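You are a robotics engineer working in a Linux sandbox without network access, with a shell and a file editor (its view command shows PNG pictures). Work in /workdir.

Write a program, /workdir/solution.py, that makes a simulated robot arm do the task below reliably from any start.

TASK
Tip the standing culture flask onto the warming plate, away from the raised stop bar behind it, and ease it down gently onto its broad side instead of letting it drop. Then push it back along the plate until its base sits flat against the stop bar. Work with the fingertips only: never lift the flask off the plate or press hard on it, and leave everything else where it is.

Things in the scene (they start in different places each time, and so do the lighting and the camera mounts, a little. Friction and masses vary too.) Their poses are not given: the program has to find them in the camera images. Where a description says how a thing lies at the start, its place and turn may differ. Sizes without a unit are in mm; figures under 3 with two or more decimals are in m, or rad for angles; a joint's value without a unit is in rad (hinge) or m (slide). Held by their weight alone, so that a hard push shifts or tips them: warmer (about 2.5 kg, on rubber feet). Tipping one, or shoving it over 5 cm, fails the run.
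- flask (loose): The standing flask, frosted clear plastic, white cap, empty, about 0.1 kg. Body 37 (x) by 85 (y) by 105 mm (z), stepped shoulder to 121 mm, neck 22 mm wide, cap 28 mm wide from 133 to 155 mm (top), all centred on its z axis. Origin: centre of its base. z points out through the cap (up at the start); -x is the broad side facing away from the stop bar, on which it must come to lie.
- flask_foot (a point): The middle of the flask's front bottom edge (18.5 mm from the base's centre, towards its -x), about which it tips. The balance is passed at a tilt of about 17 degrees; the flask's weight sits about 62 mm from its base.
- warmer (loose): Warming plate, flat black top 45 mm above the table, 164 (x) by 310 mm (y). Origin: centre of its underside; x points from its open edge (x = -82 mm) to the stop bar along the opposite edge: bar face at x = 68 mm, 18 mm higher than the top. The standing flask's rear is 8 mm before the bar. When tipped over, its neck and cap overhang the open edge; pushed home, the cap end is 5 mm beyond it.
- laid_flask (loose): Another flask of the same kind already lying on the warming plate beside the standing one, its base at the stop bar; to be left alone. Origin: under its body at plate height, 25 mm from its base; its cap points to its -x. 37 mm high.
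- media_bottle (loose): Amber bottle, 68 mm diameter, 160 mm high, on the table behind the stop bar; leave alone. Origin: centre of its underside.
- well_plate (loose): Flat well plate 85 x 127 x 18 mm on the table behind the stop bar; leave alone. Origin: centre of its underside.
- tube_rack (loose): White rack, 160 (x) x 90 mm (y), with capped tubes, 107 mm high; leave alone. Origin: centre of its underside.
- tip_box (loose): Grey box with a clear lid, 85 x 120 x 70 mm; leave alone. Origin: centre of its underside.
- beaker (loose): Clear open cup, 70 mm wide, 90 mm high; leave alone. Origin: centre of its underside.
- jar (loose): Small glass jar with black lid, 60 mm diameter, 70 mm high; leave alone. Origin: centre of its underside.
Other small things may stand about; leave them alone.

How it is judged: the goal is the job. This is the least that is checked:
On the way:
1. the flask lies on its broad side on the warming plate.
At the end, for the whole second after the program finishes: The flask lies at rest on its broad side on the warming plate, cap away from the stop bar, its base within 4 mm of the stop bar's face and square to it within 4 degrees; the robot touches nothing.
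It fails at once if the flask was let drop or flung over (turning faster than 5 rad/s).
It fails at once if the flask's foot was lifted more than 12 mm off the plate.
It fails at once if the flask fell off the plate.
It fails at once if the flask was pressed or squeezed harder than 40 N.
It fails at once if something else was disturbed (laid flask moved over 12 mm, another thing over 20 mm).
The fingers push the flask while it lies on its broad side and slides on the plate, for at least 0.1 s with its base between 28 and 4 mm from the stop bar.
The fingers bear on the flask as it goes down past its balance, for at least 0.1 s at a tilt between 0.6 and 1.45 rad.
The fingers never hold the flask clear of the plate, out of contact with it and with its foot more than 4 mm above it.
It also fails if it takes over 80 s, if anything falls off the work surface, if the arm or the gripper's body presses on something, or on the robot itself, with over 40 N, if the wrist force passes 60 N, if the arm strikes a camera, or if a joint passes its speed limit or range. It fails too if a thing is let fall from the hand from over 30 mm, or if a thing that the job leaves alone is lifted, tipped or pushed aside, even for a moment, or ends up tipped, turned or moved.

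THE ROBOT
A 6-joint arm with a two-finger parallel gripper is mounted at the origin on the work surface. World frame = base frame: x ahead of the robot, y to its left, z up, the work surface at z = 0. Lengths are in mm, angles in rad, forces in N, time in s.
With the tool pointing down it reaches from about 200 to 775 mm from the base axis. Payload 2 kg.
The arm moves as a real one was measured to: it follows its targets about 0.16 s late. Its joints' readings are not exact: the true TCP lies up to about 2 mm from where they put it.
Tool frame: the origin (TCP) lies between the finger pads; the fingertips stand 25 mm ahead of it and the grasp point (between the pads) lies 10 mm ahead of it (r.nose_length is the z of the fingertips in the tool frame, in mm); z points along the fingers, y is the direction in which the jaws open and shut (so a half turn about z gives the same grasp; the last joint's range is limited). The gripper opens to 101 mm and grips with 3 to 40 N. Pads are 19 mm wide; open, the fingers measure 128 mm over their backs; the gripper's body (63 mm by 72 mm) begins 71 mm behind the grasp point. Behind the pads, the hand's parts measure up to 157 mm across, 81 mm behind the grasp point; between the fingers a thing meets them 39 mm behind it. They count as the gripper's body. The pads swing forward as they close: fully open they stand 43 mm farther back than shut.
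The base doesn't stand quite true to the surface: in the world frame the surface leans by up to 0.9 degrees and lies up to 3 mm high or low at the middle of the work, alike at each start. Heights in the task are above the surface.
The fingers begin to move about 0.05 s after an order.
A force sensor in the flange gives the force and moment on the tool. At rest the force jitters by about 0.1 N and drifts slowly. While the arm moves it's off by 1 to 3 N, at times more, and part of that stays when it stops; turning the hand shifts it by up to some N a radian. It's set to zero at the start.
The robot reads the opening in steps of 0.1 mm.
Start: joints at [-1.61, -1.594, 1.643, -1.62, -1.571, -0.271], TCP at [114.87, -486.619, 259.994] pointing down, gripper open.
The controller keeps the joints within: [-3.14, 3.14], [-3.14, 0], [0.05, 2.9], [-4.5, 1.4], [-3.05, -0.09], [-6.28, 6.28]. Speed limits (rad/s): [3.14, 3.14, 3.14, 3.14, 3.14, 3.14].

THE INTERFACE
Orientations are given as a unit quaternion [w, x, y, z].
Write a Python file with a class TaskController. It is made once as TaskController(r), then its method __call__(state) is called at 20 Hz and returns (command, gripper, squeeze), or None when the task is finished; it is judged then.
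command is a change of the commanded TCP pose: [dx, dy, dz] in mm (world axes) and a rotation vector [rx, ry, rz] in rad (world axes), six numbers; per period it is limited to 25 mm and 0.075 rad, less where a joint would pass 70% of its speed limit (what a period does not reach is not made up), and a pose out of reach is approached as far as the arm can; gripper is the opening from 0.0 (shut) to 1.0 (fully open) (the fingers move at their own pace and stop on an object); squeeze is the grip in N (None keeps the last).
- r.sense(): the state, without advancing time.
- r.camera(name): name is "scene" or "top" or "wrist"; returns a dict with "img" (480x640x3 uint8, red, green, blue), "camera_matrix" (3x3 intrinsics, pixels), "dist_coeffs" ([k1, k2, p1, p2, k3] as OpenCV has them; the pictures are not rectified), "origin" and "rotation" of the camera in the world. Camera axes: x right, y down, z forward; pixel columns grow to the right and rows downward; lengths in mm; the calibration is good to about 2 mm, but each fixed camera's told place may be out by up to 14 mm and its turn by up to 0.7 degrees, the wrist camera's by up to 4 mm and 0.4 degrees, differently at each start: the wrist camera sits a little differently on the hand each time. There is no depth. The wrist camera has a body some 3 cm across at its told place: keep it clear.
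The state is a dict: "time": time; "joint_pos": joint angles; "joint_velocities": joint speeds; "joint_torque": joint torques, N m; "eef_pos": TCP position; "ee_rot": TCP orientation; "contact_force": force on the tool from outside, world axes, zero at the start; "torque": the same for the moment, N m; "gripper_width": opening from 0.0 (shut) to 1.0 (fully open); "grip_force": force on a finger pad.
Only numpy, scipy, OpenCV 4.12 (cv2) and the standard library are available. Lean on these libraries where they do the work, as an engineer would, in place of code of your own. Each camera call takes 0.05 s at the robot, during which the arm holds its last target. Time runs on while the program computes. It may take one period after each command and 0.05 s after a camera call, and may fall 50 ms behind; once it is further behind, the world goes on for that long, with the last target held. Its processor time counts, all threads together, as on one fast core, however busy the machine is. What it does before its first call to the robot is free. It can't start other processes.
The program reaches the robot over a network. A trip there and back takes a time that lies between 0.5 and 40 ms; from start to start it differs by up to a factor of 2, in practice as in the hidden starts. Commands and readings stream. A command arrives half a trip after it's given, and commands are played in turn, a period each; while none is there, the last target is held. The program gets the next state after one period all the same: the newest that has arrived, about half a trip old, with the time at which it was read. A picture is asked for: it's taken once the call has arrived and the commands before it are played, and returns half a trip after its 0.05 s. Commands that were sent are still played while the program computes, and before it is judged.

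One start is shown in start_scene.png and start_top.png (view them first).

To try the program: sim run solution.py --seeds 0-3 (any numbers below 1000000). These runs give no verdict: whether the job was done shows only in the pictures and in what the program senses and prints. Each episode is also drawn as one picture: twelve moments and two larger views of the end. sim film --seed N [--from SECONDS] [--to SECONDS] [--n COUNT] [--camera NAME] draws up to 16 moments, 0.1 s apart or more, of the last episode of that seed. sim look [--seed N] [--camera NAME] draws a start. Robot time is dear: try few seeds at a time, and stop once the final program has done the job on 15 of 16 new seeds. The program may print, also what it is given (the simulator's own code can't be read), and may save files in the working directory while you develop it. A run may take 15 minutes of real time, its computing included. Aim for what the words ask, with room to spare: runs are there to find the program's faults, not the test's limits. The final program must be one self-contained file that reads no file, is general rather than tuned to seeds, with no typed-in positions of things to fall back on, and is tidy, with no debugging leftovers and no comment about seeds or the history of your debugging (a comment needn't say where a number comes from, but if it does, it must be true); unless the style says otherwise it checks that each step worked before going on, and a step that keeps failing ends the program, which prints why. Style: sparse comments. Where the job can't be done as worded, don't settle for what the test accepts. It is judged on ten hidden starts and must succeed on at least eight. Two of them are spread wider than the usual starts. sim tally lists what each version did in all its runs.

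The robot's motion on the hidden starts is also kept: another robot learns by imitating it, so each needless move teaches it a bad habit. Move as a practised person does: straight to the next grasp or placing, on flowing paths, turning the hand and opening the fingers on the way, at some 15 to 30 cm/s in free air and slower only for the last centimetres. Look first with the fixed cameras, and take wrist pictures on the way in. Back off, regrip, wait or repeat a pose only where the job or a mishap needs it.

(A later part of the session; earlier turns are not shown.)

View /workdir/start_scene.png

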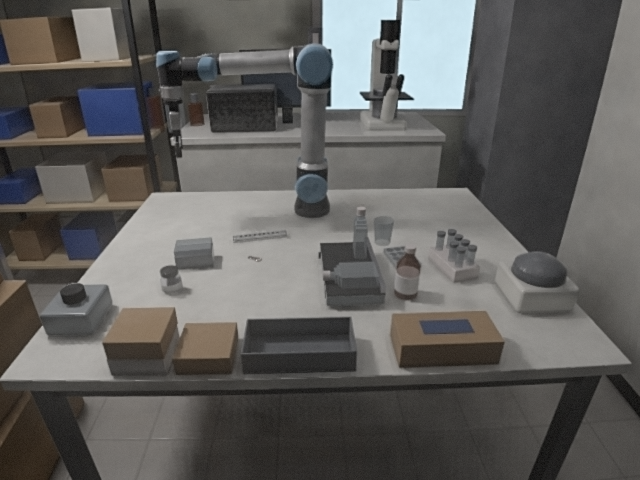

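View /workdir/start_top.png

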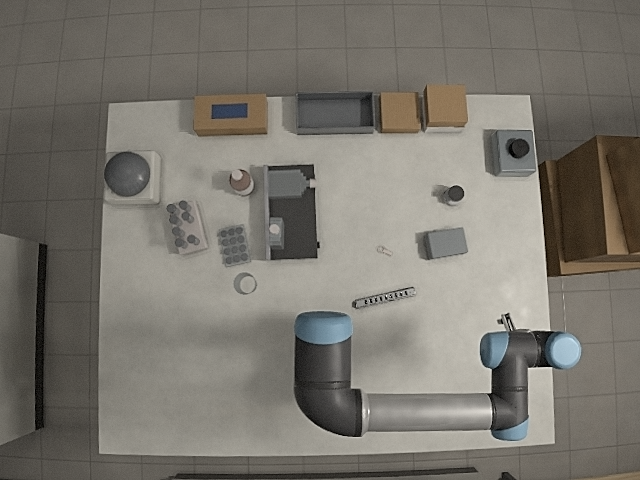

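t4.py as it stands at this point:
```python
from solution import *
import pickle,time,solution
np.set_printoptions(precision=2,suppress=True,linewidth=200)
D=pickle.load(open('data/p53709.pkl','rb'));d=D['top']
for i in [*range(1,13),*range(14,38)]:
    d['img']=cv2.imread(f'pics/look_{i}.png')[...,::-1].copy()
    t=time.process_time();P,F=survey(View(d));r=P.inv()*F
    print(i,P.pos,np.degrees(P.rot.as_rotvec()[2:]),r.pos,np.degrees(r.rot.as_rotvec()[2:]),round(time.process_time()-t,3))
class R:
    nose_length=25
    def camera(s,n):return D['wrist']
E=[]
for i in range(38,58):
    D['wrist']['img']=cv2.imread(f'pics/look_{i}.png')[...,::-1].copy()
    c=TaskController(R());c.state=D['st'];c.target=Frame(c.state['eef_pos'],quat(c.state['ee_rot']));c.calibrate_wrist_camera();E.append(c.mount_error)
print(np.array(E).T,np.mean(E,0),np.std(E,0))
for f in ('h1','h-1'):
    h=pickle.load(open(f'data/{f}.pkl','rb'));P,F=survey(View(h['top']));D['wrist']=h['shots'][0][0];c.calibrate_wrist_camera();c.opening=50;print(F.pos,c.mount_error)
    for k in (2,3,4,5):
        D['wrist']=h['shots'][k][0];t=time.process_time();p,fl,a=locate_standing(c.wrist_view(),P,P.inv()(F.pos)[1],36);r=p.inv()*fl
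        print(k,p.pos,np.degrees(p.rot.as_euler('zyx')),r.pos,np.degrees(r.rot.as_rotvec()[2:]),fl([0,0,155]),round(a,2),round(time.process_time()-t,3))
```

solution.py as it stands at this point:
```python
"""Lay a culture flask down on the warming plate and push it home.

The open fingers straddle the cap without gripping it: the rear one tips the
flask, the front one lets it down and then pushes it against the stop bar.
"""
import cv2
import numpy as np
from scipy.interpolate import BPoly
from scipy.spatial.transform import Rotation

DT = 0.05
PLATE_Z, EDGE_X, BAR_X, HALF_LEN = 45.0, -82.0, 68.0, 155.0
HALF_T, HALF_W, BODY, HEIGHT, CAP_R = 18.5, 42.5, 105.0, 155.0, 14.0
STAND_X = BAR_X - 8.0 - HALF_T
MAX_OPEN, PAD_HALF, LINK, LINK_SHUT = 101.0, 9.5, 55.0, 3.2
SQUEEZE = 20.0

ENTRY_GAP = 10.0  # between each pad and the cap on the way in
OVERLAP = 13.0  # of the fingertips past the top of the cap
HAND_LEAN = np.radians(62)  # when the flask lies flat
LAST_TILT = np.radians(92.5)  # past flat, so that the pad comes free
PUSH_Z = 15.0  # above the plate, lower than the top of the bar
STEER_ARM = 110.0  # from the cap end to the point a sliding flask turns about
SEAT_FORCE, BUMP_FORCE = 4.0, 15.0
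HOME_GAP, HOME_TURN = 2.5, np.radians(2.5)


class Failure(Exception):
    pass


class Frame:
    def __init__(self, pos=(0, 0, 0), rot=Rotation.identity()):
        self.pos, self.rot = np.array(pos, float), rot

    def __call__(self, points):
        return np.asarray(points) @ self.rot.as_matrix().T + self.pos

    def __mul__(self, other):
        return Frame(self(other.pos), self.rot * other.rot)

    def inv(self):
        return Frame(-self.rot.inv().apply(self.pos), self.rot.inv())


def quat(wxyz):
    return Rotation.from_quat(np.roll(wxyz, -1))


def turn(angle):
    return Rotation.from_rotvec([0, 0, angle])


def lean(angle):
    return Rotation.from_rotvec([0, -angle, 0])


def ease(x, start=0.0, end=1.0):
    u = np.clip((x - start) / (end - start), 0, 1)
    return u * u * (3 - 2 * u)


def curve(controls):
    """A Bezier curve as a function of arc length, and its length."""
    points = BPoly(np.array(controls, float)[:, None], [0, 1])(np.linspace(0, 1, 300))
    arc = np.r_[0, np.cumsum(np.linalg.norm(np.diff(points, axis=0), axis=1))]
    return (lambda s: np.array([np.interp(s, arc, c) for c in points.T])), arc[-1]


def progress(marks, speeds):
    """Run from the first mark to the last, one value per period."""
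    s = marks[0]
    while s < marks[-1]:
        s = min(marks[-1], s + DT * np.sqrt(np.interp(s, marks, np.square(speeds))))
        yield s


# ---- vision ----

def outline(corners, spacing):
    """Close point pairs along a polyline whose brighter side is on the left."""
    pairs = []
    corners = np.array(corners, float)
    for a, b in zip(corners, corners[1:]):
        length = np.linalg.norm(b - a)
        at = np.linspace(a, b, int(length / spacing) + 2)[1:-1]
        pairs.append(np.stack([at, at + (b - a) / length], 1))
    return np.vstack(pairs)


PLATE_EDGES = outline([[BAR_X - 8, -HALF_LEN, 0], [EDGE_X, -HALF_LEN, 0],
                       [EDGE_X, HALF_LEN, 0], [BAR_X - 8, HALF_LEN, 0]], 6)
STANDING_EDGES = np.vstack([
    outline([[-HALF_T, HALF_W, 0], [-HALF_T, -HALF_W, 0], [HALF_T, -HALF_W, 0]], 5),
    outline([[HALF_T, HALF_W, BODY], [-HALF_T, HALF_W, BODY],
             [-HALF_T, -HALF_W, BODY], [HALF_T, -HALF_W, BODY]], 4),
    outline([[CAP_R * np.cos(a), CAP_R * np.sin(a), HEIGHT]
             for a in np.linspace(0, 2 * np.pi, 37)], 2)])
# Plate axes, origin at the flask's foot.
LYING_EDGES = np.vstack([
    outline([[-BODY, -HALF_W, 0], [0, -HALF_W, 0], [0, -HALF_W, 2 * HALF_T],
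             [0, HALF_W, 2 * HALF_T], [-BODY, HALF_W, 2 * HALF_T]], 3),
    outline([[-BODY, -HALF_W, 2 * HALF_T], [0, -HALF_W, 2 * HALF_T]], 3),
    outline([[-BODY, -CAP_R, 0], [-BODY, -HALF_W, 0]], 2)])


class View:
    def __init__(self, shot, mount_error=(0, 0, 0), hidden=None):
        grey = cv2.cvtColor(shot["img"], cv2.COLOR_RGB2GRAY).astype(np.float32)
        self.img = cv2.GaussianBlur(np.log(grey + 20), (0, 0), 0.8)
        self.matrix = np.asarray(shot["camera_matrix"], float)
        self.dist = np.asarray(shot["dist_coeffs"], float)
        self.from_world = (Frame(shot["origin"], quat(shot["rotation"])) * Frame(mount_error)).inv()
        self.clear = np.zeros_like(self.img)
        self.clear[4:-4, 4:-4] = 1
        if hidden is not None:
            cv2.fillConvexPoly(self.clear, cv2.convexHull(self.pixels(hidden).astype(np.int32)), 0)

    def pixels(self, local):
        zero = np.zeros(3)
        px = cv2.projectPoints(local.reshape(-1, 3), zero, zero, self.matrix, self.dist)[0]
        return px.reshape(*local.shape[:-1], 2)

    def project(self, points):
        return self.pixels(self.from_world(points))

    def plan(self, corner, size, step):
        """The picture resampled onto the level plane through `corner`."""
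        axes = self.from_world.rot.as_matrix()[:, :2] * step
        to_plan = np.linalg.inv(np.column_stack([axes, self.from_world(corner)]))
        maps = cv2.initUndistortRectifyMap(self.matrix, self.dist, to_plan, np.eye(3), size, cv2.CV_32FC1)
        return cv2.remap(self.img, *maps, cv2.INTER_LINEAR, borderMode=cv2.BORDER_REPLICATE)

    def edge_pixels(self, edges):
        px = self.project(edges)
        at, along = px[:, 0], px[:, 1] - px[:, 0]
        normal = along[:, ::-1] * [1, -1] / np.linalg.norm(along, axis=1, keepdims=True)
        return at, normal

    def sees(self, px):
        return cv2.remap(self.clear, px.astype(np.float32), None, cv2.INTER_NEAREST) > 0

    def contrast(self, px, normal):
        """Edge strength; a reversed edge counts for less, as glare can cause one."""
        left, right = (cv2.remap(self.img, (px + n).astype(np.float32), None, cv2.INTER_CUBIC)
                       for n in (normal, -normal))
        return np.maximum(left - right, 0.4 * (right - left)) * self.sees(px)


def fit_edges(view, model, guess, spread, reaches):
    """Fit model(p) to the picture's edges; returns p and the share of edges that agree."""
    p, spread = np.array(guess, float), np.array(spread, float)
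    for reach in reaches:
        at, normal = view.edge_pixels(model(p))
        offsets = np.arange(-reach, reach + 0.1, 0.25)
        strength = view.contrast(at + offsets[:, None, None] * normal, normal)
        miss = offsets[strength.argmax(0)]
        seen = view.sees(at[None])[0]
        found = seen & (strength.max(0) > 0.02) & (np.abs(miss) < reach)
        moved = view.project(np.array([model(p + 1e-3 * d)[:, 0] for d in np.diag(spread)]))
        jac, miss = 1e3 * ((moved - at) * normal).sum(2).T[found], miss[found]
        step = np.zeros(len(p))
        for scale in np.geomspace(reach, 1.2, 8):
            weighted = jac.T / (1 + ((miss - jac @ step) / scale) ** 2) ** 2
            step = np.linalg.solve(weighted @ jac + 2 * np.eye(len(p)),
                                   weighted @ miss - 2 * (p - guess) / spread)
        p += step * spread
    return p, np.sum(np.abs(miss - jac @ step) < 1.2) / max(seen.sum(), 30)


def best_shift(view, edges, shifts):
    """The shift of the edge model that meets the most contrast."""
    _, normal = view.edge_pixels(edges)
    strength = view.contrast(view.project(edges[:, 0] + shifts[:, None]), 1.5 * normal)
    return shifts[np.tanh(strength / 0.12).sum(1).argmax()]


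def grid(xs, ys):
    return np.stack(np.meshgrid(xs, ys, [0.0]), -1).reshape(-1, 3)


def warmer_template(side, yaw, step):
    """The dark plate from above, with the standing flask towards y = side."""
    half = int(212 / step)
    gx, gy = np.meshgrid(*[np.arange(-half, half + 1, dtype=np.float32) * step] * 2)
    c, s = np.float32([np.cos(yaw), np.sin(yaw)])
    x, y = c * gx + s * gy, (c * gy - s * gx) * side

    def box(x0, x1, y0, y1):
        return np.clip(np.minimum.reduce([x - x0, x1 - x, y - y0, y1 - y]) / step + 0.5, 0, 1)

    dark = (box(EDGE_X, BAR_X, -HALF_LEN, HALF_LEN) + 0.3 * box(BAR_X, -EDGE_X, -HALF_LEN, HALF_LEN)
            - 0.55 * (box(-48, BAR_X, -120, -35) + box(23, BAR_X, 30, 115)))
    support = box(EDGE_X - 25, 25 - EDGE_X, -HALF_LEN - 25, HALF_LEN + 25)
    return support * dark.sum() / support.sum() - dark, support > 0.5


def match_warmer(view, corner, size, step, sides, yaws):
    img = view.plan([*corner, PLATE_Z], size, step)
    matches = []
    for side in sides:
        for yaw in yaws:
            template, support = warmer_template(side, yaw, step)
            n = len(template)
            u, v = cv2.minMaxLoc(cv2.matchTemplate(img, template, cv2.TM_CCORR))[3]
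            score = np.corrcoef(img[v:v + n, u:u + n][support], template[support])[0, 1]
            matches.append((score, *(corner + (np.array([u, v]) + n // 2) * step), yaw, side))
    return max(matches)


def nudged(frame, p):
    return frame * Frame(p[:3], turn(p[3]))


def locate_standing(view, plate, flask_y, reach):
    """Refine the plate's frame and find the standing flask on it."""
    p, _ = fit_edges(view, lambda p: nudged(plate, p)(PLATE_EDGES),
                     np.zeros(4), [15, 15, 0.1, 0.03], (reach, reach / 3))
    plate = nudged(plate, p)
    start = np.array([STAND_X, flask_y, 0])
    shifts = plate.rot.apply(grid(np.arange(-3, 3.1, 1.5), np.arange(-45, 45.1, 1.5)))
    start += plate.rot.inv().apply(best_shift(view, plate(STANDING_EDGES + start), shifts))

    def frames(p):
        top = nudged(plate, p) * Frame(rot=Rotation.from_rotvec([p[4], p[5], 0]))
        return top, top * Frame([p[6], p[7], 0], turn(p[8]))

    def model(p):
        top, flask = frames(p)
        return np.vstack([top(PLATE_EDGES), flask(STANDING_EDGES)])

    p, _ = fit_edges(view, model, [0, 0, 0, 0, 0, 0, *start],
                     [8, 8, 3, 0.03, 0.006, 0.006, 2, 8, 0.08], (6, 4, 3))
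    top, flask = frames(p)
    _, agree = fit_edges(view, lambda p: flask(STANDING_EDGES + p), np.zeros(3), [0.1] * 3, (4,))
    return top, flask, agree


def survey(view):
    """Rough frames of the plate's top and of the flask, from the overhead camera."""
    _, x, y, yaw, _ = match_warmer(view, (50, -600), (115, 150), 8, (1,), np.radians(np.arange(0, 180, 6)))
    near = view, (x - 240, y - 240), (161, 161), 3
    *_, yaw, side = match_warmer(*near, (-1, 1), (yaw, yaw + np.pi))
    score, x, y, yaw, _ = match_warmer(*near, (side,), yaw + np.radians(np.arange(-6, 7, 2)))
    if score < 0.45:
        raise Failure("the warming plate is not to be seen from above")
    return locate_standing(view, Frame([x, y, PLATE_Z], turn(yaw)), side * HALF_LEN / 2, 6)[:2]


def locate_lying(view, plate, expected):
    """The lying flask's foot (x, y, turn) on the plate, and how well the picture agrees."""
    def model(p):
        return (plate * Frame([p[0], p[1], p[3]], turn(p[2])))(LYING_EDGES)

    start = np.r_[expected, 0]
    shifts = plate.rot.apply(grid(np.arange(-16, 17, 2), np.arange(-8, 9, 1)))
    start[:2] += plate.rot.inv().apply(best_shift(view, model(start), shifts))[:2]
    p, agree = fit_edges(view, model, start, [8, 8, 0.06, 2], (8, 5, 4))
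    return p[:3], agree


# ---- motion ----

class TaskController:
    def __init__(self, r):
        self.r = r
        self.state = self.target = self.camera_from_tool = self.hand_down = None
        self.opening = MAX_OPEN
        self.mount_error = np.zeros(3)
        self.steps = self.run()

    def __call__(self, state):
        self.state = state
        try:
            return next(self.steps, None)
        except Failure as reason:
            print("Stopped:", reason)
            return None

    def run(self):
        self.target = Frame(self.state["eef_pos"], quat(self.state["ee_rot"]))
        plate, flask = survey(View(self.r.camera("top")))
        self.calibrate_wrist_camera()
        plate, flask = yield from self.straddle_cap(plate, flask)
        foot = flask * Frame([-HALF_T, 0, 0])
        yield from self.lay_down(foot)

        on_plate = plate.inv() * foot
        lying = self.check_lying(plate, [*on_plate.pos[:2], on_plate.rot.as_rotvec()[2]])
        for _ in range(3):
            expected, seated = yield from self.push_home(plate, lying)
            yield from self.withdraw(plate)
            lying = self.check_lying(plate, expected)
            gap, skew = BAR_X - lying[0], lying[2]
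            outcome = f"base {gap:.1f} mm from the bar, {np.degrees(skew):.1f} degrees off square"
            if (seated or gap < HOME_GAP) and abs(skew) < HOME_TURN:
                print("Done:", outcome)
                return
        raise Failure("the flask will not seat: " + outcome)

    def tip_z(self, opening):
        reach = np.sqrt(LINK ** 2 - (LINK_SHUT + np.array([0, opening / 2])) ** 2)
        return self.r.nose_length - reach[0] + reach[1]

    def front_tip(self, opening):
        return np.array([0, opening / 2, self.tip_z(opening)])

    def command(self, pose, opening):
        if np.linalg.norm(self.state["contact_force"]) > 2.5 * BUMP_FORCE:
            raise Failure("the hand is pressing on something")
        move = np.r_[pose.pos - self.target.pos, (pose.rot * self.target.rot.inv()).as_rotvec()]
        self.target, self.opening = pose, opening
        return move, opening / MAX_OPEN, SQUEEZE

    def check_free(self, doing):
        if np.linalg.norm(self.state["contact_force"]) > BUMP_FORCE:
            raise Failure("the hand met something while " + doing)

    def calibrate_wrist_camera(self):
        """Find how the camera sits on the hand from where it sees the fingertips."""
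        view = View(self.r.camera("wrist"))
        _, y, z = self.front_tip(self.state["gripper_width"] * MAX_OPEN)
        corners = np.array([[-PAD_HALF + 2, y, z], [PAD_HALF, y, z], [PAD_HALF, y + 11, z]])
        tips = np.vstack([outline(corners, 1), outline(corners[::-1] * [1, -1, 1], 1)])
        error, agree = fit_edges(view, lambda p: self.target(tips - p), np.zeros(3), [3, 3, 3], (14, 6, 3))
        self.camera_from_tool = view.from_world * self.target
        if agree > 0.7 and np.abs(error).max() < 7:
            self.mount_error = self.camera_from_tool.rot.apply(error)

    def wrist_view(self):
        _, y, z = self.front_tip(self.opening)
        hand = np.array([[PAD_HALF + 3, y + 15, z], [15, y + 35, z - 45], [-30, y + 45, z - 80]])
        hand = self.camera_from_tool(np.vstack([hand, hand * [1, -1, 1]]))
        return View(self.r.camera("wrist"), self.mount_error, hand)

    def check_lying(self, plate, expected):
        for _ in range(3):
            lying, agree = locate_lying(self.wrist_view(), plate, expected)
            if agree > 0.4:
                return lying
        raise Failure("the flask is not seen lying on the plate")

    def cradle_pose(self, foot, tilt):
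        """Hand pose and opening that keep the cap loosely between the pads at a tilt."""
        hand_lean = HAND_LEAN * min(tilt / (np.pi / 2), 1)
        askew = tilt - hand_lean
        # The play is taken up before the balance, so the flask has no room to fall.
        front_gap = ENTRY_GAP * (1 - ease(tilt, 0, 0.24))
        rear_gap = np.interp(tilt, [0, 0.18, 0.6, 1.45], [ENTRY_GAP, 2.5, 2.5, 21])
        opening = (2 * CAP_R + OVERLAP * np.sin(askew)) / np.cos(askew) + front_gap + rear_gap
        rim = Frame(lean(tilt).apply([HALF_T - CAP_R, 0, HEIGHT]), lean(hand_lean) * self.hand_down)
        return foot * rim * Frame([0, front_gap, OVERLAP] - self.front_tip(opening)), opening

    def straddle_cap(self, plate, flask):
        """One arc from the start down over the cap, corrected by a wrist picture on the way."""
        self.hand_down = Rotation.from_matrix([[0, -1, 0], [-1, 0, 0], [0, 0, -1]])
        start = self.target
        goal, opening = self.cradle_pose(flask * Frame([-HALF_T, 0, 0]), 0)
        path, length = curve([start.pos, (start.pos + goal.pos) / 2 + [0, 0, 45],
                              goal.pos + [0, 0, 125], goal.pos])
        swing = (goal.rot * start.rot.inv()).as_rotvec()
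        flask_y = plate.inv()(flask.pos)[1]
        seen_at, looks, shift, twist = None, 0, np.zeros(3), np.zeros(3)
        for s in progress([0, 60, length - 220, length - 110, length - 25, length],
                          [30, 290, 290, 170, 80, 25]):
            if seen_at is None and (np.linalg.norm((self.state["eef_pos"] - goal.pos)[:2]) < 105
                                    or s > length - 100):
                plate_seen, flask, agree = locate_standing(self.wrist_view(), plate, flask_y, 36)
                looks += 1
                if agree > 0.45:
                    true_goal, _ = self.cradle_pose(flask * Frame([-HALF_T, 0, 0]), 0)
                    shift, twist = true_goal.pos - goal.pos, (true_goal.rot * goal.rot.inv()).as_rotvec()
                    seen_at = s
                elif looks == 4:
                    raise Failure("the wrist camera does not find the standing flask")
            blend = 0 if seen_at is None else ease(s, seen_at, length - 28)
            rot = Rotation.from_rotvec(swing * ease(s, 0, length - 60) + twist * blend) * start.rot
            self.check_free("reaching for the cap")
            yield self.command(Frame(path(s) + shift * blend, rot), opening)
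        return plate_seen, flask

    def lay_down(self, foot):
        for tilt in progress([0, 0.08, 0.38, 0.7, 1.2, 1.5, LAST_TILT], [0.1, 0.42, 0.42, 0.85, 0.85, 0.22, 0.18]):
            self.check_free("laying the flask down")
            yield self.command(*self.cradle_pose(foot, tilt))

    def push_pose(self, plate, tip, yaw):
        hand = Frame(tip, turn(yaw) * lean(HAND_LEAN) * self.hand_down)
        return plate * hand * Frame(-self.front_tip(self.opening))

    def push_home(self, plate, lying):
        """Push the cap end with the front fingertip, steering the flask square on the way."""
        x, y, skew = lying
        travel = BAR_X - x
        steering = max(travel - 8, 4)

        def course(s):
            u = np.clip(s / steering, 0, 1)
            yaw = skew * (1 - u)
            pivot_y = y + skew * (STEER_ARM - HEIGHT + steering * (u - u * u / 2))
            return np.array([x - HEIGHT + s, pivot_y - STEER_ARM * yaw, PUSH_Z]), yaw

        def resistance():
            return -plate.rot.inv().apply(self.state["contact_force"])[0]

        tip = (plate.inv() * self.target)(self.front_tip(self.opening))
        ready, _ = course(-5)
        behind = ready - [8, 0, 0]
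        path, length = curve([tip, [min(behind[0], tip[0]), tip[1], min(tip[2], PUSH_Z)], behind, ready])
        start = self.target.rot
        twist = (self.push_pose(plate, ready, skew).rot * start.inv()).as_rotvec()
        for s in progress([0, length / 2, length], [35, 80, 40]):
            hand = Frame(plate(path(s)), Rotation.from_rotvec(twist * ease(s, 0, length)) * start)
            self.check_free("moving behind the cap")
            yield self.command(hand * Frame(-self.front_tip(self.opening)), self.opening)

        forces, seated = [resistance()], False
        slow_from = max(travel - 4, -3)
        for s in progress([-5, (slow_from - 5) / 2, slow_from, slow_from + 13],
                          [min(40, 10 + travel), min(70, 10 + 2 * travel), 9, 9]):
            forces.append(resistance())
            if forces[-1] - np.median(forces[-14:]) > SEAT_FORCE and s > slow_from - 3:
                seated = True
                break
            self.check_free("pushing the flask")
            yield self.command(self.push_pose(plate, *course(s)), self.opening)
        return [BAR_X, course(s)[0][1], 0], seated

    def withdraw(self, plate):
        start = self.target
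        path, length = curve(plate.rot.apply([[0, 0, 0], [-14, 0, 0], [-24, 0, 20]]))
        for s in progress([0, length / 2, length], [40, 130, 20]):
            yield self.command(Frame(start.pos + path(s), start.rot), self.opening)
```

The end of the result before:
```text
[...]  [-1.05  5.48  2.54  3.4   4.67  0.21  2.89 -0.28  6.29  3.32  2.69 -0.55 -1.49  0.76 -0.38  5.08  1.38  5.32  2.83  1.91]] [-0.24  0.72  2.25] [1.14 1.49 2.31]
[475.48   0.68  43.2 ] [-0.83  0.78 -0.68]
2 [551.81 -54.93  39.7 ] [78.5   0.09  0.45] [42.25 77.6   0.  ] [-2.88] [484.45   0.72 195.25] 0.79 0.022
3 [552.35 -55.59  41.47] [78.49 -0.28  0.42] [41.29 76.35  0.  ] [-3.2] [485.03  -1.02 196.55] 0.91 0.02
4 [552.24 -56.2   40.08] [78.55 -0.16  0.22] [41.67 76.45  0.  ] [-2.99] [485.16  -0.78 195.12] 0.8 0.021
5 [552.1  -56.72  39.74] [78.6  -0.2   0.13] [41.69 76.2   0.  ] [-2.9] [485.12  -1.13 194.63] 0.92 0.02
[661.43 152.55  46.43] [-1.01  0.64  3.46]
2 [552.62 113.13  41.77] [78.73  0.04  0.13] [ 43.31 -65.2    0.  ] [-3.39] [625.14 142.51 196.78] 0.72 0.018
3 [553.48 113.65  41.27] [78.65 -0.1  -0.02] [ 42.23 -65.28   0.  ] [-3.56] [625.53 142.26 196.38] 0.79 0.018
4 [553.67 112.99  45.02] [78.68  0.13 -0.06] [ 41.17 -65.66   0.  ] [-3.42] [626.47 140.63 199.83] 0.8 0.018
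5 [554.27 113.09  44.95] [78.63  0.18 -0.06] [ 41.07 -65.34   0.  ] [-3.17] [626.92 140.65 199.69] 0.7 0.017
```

```bash
cd /workdir; python3 - <<'E'
s=open('solution.py').read()
a=s.index('class View:');b=s.index('    def edge_pixels')
s=s[:a]+'''class View:
    """An undistorted picture in log brightness; `hidden` spans the hand, in camera axes."""

    def __init__(self, shot, mount_error=(0, 0, 0), hidden=None):
        self.matrix = np.asarray(shot["camera_matrix"], float)
        grey = cv2.undistort(cv2.cvtColor(shot["img"], cv2.COLOR_RGB2GRAY),
                             self.matrix, np.asarray(shot["dist_coeffs"], float))
        self.img = cv2.GaussianBlur(np.log(grey.astype(np.float32) + 20), (0, 0), 0.8)
        self.from_world = (Frame(shot["origin"], quat(shot["rotation"])) * Frame(mount_error)).inv()
        self.clear = np.zeros_like(self.img)
        self.clear[4:-4, 4:-4] = 1
        if hidden is not None:
            cv2.fillConvexPoly(self.clear, cv2.convexHull(self.pixels(hidden).astype(np.int32)), 0)

    def pixels(self, local):
        rays = local @ self.matrix.T
        return rays[..., :2] / rays[..., 2:]

    def project(self, points):
        return self.pixels(self.from_world(points))

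    def plan(self, corner, size, step):
        """The picture resampled onto the level plane through `corner`."""
        axes = self.from_world.rot.as_matrix()[:, :2] * step
        homography = self.matrix @ np.column_stack([axes, self.from_world(corner)])
        return cv2.warpPerspective(self.img, homography, size, borderMode=cv2.BORDER_REPLICATE,
                                   flags=cv2.INTER_LINEAR | cv2.WARP_INVERSE_MAP)

'''+s[b:]
a=s.index('    plate = nudged(plate, p)\n');b=s.index('    def frames(p)')
s=s[:a]+'''    # A shadow's edge can pass for the plate's, so only the turn is taken from this fit.
    plate = plate * Frame(rot=turn(p[3]))
    start = np.array([STAND_X, flask_y, 0])
    edges = np.vstack([STANDING_EDGES + start, ALONG_EDGES])
    shifts = grid(np.arange(-36, 37, 2), np.arange(-48, 49, 2))
    dx, dy, _ = best_shift(view, plate, edges, shifts)
    plate = plate * Frame([dx, p[1], 0])
    start[1] += dy - p[1]

'''+s[b:]
s=s.replace('''def best_shift(view, edges, shifts):''','''def best_shift(view, frame, edges, shifts):''').replace('''    _, normal = view.edge_pixels(edges)
    strength = view.contrast(view.project(edges[:, 0] + shifts[:, None]), 1.5 * normal)''','''    _, normal = view.edge_pixels(frame(edges))
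    px = view.pixels((view.from_world * frame)(edges[:, 0] + shifts[:, None]))
    strength = view.contrast(px, 1.5 * normal)''')
s=s.replace('''STANDING_EDGES = np''','''ALONG_EDGES = np.vstack([outline([[EDGE_X, -HALF_LEN, 0], [EDGE_X, HALF_LEN, 0]], 16),
                         outline([[BAR_X, HALF_LEN, BAR_Z], [BAR_X, -HALF_LEN, BAR_Z]], 16)])
STANDING_EDGES = np''',1).replace("BAR_X, HALF_LEN = 45.0, -82.0, 68.0, 155.0","BAR_X, BAR_Z, HALF_LEN = 45.0, -82.0, 68.0, 18.0, 155.0")
a=s.index('    def model(p):\n        return (plate * Frame([p[0]');b=s.index('    return p[:3], agree')
s=s[:a]+'''    def edges(p):
        return Frame([p[0], p[1], p[3]], turn(p[2]))(LYING_EDGES)

    start = np.r_[expected, 0]
    start[:2] += best_shift(view, plate, edges(start), grid(np.arange(-16, 17, 2), np.arange(-8, 9)))[:2]
    p, agree = fit_edges(view, lambda p: plate(edges(p)), start, [8, 8, 0.06, 2], (8, 5, 4))
'''+s[b:]
s=s.replace("cv2.INTER_CUBIC","cv2.INTER_CUBIC")
open('solution.py','w').write(s)
E
cat >> t4.py <<'E'
I=[]
for i in range(38,54):
    D=pickle.load(open('data/p53709.pkl','rb'));D['wrist']['img']=cv2.imread(f'pics/look_{i}.png')[...,::-1].copy()
    v=View(D['wrist'],E[i-38]);_,y,z=c.front_tip(100.94)
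    im=cv2.cvtColor(cv2.resize(cv2.normalize(v.img,None,0,255,cv2.NORM_MINMAX).astype(np.uint8),None,fx=3,fy=3),cv2.COLOR_GRAY2BGR)
    for q in v.project(c.target([[a*9.5,b*y,z] for a in (1,0,-1) for b in (1,-1)])):cv2.circle(im,tuple(np.round(q*3+1).astype(int)),2,(0,0,255),-1)
    I.append(np.hstack([im[820:1040,420:620],im[820:1040,1200:1400]]))
cv2.imwrite('m.png',np.vstack([np.hstack(I[k*4:k*4+4]) for k in range(4)]))
E
OMP_NUM_THREADS=1 OPENBLAS_NUM_THREADS=1 python3 t4.py
```

View /workdir/m.png

```text
1 [587.47  57.46  41.95] [76.56] [39.8  77.76  0.  ] [-3.7] 0.075
2 [604.13 -17.8   43.44] [90.33] [41.9 68.6  0. ] [-2.02] 0.059
3 [550.51 -77.46  43.07] [76.29] [40.19 78.1   0.  ] [-1.83] 0.064
4 [530.28 -43.79  44.16] [83.56] [ 40.99 -75.53   0.  ] [-2.66] 0.06
5 [463.83  79.3   43.2 ] [84.89] [ 41.19 -69.19   0.  ] [-2.74] 0.062
6 [584.86 142.08  43.47] [79.34] [42.26 74.03  0.  ] [3.01] 0.061
7 [537.95 108.24  43.86] [95.74] [ 38.76 -74.65   0.  ] [0.41] 0.059
8 [607.42   2.    42.2 ] [98.67] [ 39.19 -65.03   0.  ] [2.62] 0.06
9 [600.97 -49.92  42.77] [77.73] [40.49 90.19  0.  ] [2.57] 0.064
10 [511.49  -8.81  42.29] [75.76] [ 39.9  -62.96   0.  ] [-2.24] 0.063
11 [482.42 167.11  43.15] [79.61] [39.2 82.8  0. ] [-2.65] 0.062
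12 [584.29 127.82  43.06] [82.76] [40.87 88.6   0.  ] [-3.78] 0.06
14 [526.81 -85.84  43.52] [98.19] [ 40.53 -71.95  -0.  ] [1.56] 0.057
15 [575.13 145.09  42.17] [75.1] [ 40.49 -82.37   0.  ] [-1.59] 0.059
16 [ 596.39 -129.02   42.39] [86.09] [41.15 81.16  0.  ] [2.38] 0.058
17 [505.04  30.4   44.74] [84.31] [ 41.54 -75.31   0.  ] [0.48] 0.058
18 [471.06 -35.34  42.58] [75.6] [ 40.68 -70.17  -0.  ] [0.96] 0.061
19 [560.43 -10.89  42.14] [76.35] [ 39.31 -69.56  -0.  ] [2.] 0.058
20 [506.09  92.07  42.46] [89.8] [ 38.95 -79.93   0.  ] [3.65] 0.059
21 [550.68 123.83  44.52] [78.24] [ 41.56 -66.46   0.  ] [-2.24] 0.064
22 [618.09  -4.01  46.02] [94.26] [ 42.14 -66.52   0.  ] [2.86] 0.061
23 [511.68 144.99  42.27] [76.87] [40.23 75.57  0.  ] [-1.98] 0.066
24 [579.79  59.84  43.15] [88.04] [40.97 82.96  0.  ] [-3.13] 0.062
25 [590.26 -98.5   43.33] [87.08] [39.85 68.23  0.  ] [2.23] 0.064
26 [ 477.48 -145.92   42.24] [93.82] [ 39.14 -68.64   0.  ] [-2.2] 0.063
27 [576.05  -3.9   42.35] [82.98] [40.15 85.09  0.  ] [-1.56] 0.063
28 [502.82 152.22  42.36] [75.25] [40.46 80.83  0.  ] [3.46] 0.065
29 [586.49 -66.99  44.98] [83.61] [43.09 71.63  0.  ] [-0.13] 0.058
30 [576.66  46.97  43.85] [93.3] [ 40.35 -68.37   0.  ] [-0.83] 0.058
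31 [551.12 -72.88  42.3 ] [87.73] [37.58 72.36  0.  ] [-2.92] 0.061
32 [624.48 118.06  45.99] [85.54] [ 42.38 -63.93  -0.  ] [0.33] 0.062
33 [519.39 125.21  46.39] [80.7] [41.49 80.96  0.  ] [0.3] 0.06
34 [503.6   88.85  43.36] [92.28] [ 38.51 -70.87   0.  ] [3.7] 0.064
35 [574.09 -92.34  45.31] [103.1] [ 41.49 -85.65   0.  ] [3.05] 0.061
36 [547.44  61.86  44.69] [86.01] [39.15 67.95  0.  ] [3.07] 0.062
37 [537.4   96.18  43.23] [96.02] [41.46 65.99  0.  ] [-3.73] 0.065
[[ 1.9  -0.75  0.73 -0.81  0.   -0.68 -0.44 -0.44 -0.53 -2.2  -2.47  0.51 -0.36 -0.31  1.34  0.11 -2.   -0.54  0.63  0.15]
 [-0.32  0.87 -0.72  2.08  0.   -2.04  1.86  1.72  3.89  1.17 -0.36  1.47 -2.21  1.02  0.39  0.91  2.28  0.94  1.52  1.23]
 [-1.03  5.5   2.62  3.27  0.    0.18  2.92 -0.29  6.16  3.38  2.7  -0.53 -1.4   0.74 -0.37  5.09  1.36  5.4   2.89  1.88]] [-0.31  0.79  2.02] [1.06 1.41 2.28]
[475.52   0.99  43.03] [-0.81  0.75 -0.63]
2 [551.8  -54.93  39.53] [78.52  0.12  0.49] [42.37 77.72  0.  ] [-2.94] [484.4    0.74 195.16] 0.79 0.04
3 [552.34 -55.64  41.43] [78.52 -0.27  0.42] [41.35 76.32  0.  ] [-3.22] [485.05  -1.07 196.52] 0.9 0.043
4 [552.1  -56.23  39.7 ] [78.57 -0.19  0.22] [41.82 76.33  0.  ] [-2.98] [485.05  -0.7  194.69] 0.81 0.039
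5 [551.99 -56.75  39.48] [78.61 -0.21  0.14] [41.8  76.13 -0.  ] [-2.91] [485.06  -1.13 194.38] 0.92 0.039
[646.12 156.06  47.08] [-1.    0.64  3.53]
2 [552.58 113.11  41.61] [78.7  -0.04  0.13] [ 43.43 -65.37   0.  ] [-3.32] [625.09 142.55 196.72] 0.73 0.042
3 [553.38 113.61  41.41] [78.65 -0.12 -0.  ] [ 42.2  -65.41   0.  ] [-3.52] [625.5  142.13 196.56] 0.78 0.039
4 [553.62 112.99  44.65] [78.68  0.1  -0.08] [ 41.23 -65.63   0.  ] [-3.43] [626.33 140.73 199.49] 0.8 0.04
5 [554.16 112.92  44.43] [78.66 -0.06  0.07] [  39.56 -112.6     0.  ] [-1.43] [672.18 129.38 199.56] 0.3 0.043
```

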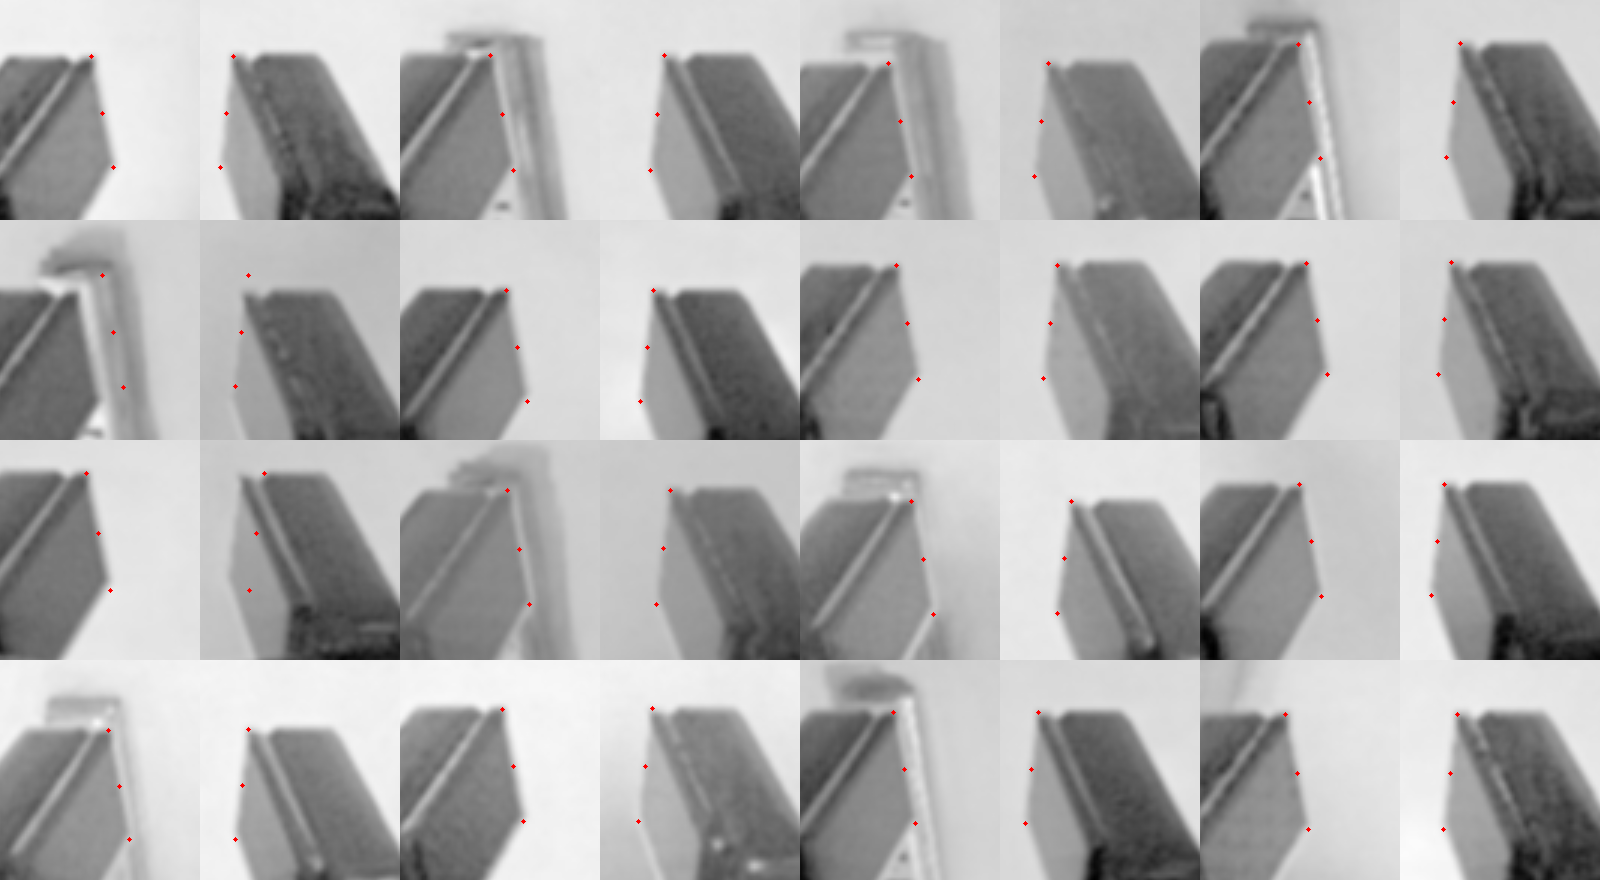

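```bash
cd /workdir; python3 - <<'E'
s=open('solution.py').read()
s=s.replace('''        self.img = cv2.GaussianBlur(np.log(grey.astype(np.float32) + 20), (0, 0), 0.8)
''','''        self.img = cv2.GaussianBlur(grey.astype(np.float32) + 20, (0, 0), 0.8)
        self.levelled = self.img / cv2.blur(self.img, (31, 31))
''').replace("cv2.warpPerspective(self.img,","cv2.warpPerspective(np.log(self.img),").replace("cv2.remap(self.img, (px","cv2.remap(self.levelled, (px").replace(" in log brightness","")
s=s.replace('''        error, agree = fit_edges(view, lambda p: self.target(tips - p), np.zeros(3), [3, 3, 3], (14, 6, 3))
''','''        span = np.arange(-5, 5.1, 0.5)
        guess = -best_shift(view, self.target, tips, grid(span, span, span[::2]))
        error, agree = fit_edges(view, lambda p: self.target(tips - p), guess, [2, 2, 2], (3, 3))
''').replace("def grid(xs, ys):","def grid(xs, ys, zs=0.0):").replace("np.meshgrid(xs, ys, [0.0])","np.meshgrid(xs, ys, zs)")
open('solution.py','w').write(s)
E
OMP_NUM_THREADS=1 python3 t4.py | cut -c1-170; cat solution.py hook.py > dev.py; sim run dev.py --seeds 4
```

```text
1 [587.51  57.6   41.9 ] [76.63] [39.45 77.85  0.  ] [-3.93] 0.096
2 [604.43 -17.77  43.44] [90.3] [41.9  69.06  0.  ] [-2.12] 0.075
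3 [550.11 -77.28  42.77] [76.19] [40.4 77.9  0. ] [-1.46] 0.064
4 [530.22 -43.72  44.11] [83.58] [ 40.9  -75.32  -0.  ] [-2.51] 0.063
5 [463.79  79.28  43.28] [84.92] [ 41.05 -69.15   0.  ] [-2.48] 0.063
6 [585.08 142.31  43.49] [79.39] [42.13 74.3   0.  ] [3.27] 0.06
7 [537.89 108.23  43.99] [95.77] [ 38.65 -74.54   0.  ] [0.13] 0.065
8 [607.59   2.07  42.24] [98.7] [ 39.3  -64.57   0.  ] [2.95] 0.066
9 [601.14 -50.05  42.76] [77.66] [40.13 90.5   0.  ] [2.4] 0.068
10 [511.46  -8.75  42.22] [75.78] [ 39.85 -62.87   0.  ] [-1.95] 0.062
11 [482.6  167.17  43.25] [79.55] [39.07 82.92  0.  ] [-2.79] 0.062
12 [584.35 127.79  43.07] [82.75] [40.76 88.57  0.  ] [-3.75] 0.065
14 [526.9  -85.83  43.54] [98.18] [ 40.38 -71.87  -0.  ] [1.55] 0.064
15 [574.93 144.95  42.28] [75.07] [ 40.65 -82.48   0.  ] [-1.46] 0.065
16 [ 596.29 -129.01   42.61] [86.06] [41.35 81.21  0.  ] [3.08] 0.065
17 [505.15  30.44  44.83] [84.35] [ 41.51 -74.83   0.  ] [0.24] 0.061
18 [470.93 -35.29  42.52] [75.67] [ 40.78 -70.03   0.  ] [1.34] 0.08
19 [560.37 -10.9   42.13] [76.37] [ 39.28 -69.29  -0.  ] [1.99] 0.067
20 [505.94  92.19  42.3 ] [89.84] [ 38.75 -80.1    0.  ] [3.49] 0.062
21 [548.49 115.21  45.32] [82.2] [ 45.09 -69.87   0.  ] [-5.09] 0.064
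22 [618.17  -3.91  45.92] [94.2] [ 42.01 -66.27   0.  ] [3.11] 0.064
23 [511.68 144.92  42.26] [76.83] [40.15 75.56 -0.  ] [-1.78] 0.07
24 [579.89  59.92  43.22] [88.05] [40.84 82.95  0.  ] [-3.22] 0.067
25 [590.4  -98.43  43.47] [87.07] [39.91 68.34  0.  ] [2.17] 0.065
26 [ 477.45 -146.09   42.16] [93.91] [ 39.2  -68.38   0.  ] [-1.97] 0.066
27 [576.35  -3.86  42.41] [83.01] [39.97 85.36  0.  ] [-1.91] 0.067
28 [502.92 152.21  42.3 ] [75.2] [40.46 80.96  0.  ] [3.53] 0.068
29 [586.83 -66.91  45.06] [83.6] [43.18 71.98  0.  ] [0.32] 0.062
30 [576.65  47.03  44.16] [93.39] [ 40.36 -68.33   0.  ] [-0.58] 0.065
31 [551.1  -72.75  42.18] [87.73] [37.52 72.35  0.  ] [-2.68] 0.068
32 [624.41 117.97  46.26] [85.65] [ 42.33 -63.61   0.  ] [0.77] 0.066
33 [519.48 125.31  46.57] [80.72] [41.48 80.99  0.  ] [0.38] 0.062
34 [503.85  88.85  43.28] [92.3] [ 38.48 -70.4    0.  ] [3.87] 0.063
35 [574.12 -92.24  45.41] [103.1] [ 41.56 -85.52   0.  ] [3.08] 0.066
36 [547.51  61.96  44.71] [86.] [39.02 68.03  0.  ] [2.89] 0.064
37 [537.42  96.34  43.39] [96.03] [41.26 66.1   0.  ] [-3.66] 0.064
[[ 1.9  -0.73  0.73 -0.96  1.5  -0.68 -0.44 -0.45  1.37 -2.18 -2.44  0.54 -0.32 -0.34  1.36  0.13 -1.98 -0.51  0.66  0.12]
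 [-0.25  1.   -0.61  2.07 -1.36 -1.97  2.04  1.83  3.37  1.31 -0.27  1.58 -2.17  1.11  0.43  1.04  2.37  1.    1.57  1.31]
 [-1.3   5.55  2.61  2.73  4.66 -0.08  2.89 -0.45  1.46  3.42  2.68 -0.59 -1.49  0.62 -0.51  5.03  1.37  5.34  2.79  1.77]] [-0.14  0.77  1.93] [1.18 1.43 2.17]
[475.28   1.32  43.13] [-0.81  0.74 -0.7 ]
2 [551.64 -54.98  39.47] [78.49  0.06  0.47] [42.54 77.39 -0.  ] [-2.92] [484.46   0.85 195.01] 0.79 0.04
3 [552.21 -55.68  41.21] [78.47 -0.26  0.44] [41.48 76.25  0.  ] [-3.15] [485.09  -0.99 196.33] 0.9 0.038
4 [552.08 -56.23  40.  ] [78.56 -0.19  0.22] [41.81 76.29  0.  ] [-2.98] [485.09  -0.72 195.  ] 0.83 0.038
5 [551.82 -56.85  39.34] [78.6  -0.22  0.15] [41.96 76.01  0.  ] [-2.96] [485.    -1.11 194.24] 0.92 0.041
[646.25 156.57  47.11] [-0.98  0.71  3.5 ]
2 [552.62 113.14  41.53] [78.74  0.06  0.17] [ 43.62 -65.03   0.  ] [-3.34] [625.07 142.77 196.54] 0.77 0.038
3 [553.36 113.63  41.44] [78.62 -0.13  0.01] [ 42.25 -65.38  -0.  ] [-3.51] [625.45 142.12 196.61] 0.78 0.039
4 [553.66 112.9   44.75] [78.72  0.1  -0.08] [ 41.26 -65.55   0.  ] [-3.49] [626.28 140.76 199.58] 0.8 0.036
5 [562.15 151.51  49.26] [78.74 -0.21  0.3 ] [  40.52 -112.21    0.  ] [0.24] [679.55 168.55 204.77] 0.46 0.038
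seed 4: ran (11.57 s)
  peaks (forces smoothed over 0.04 s; joint_speed as a share of its limit): {'wrist_N': 11.11, 'joint_speed': 0.25}
  printed:
    stand [541.8 -55.4  42.7] [77.3  0.2  0.3] [40.7 77.4  0. ] -1.3 agree 0.75
    stand [551.9 -55.8  40. ] [78.5 -0.2  0.3] [41.9 76.4  0. ] -2.9 agree 0.85
    lying exp [23.4 77.3 -2.9] got [10.5 75.9 -3.9] agree 0.6
    lying exp [68.  77.3  0. ] got [74.5 79.9 -0.2] agree 0.82
    Done: base -6.5 mm from the bar, -0.2 degrees off square
    log 6455 mount [-0.8  0.7 -0.8] t 10.17
seed 4 drawn, picture: /workdir/pics/film_5_4.png
1 run
```

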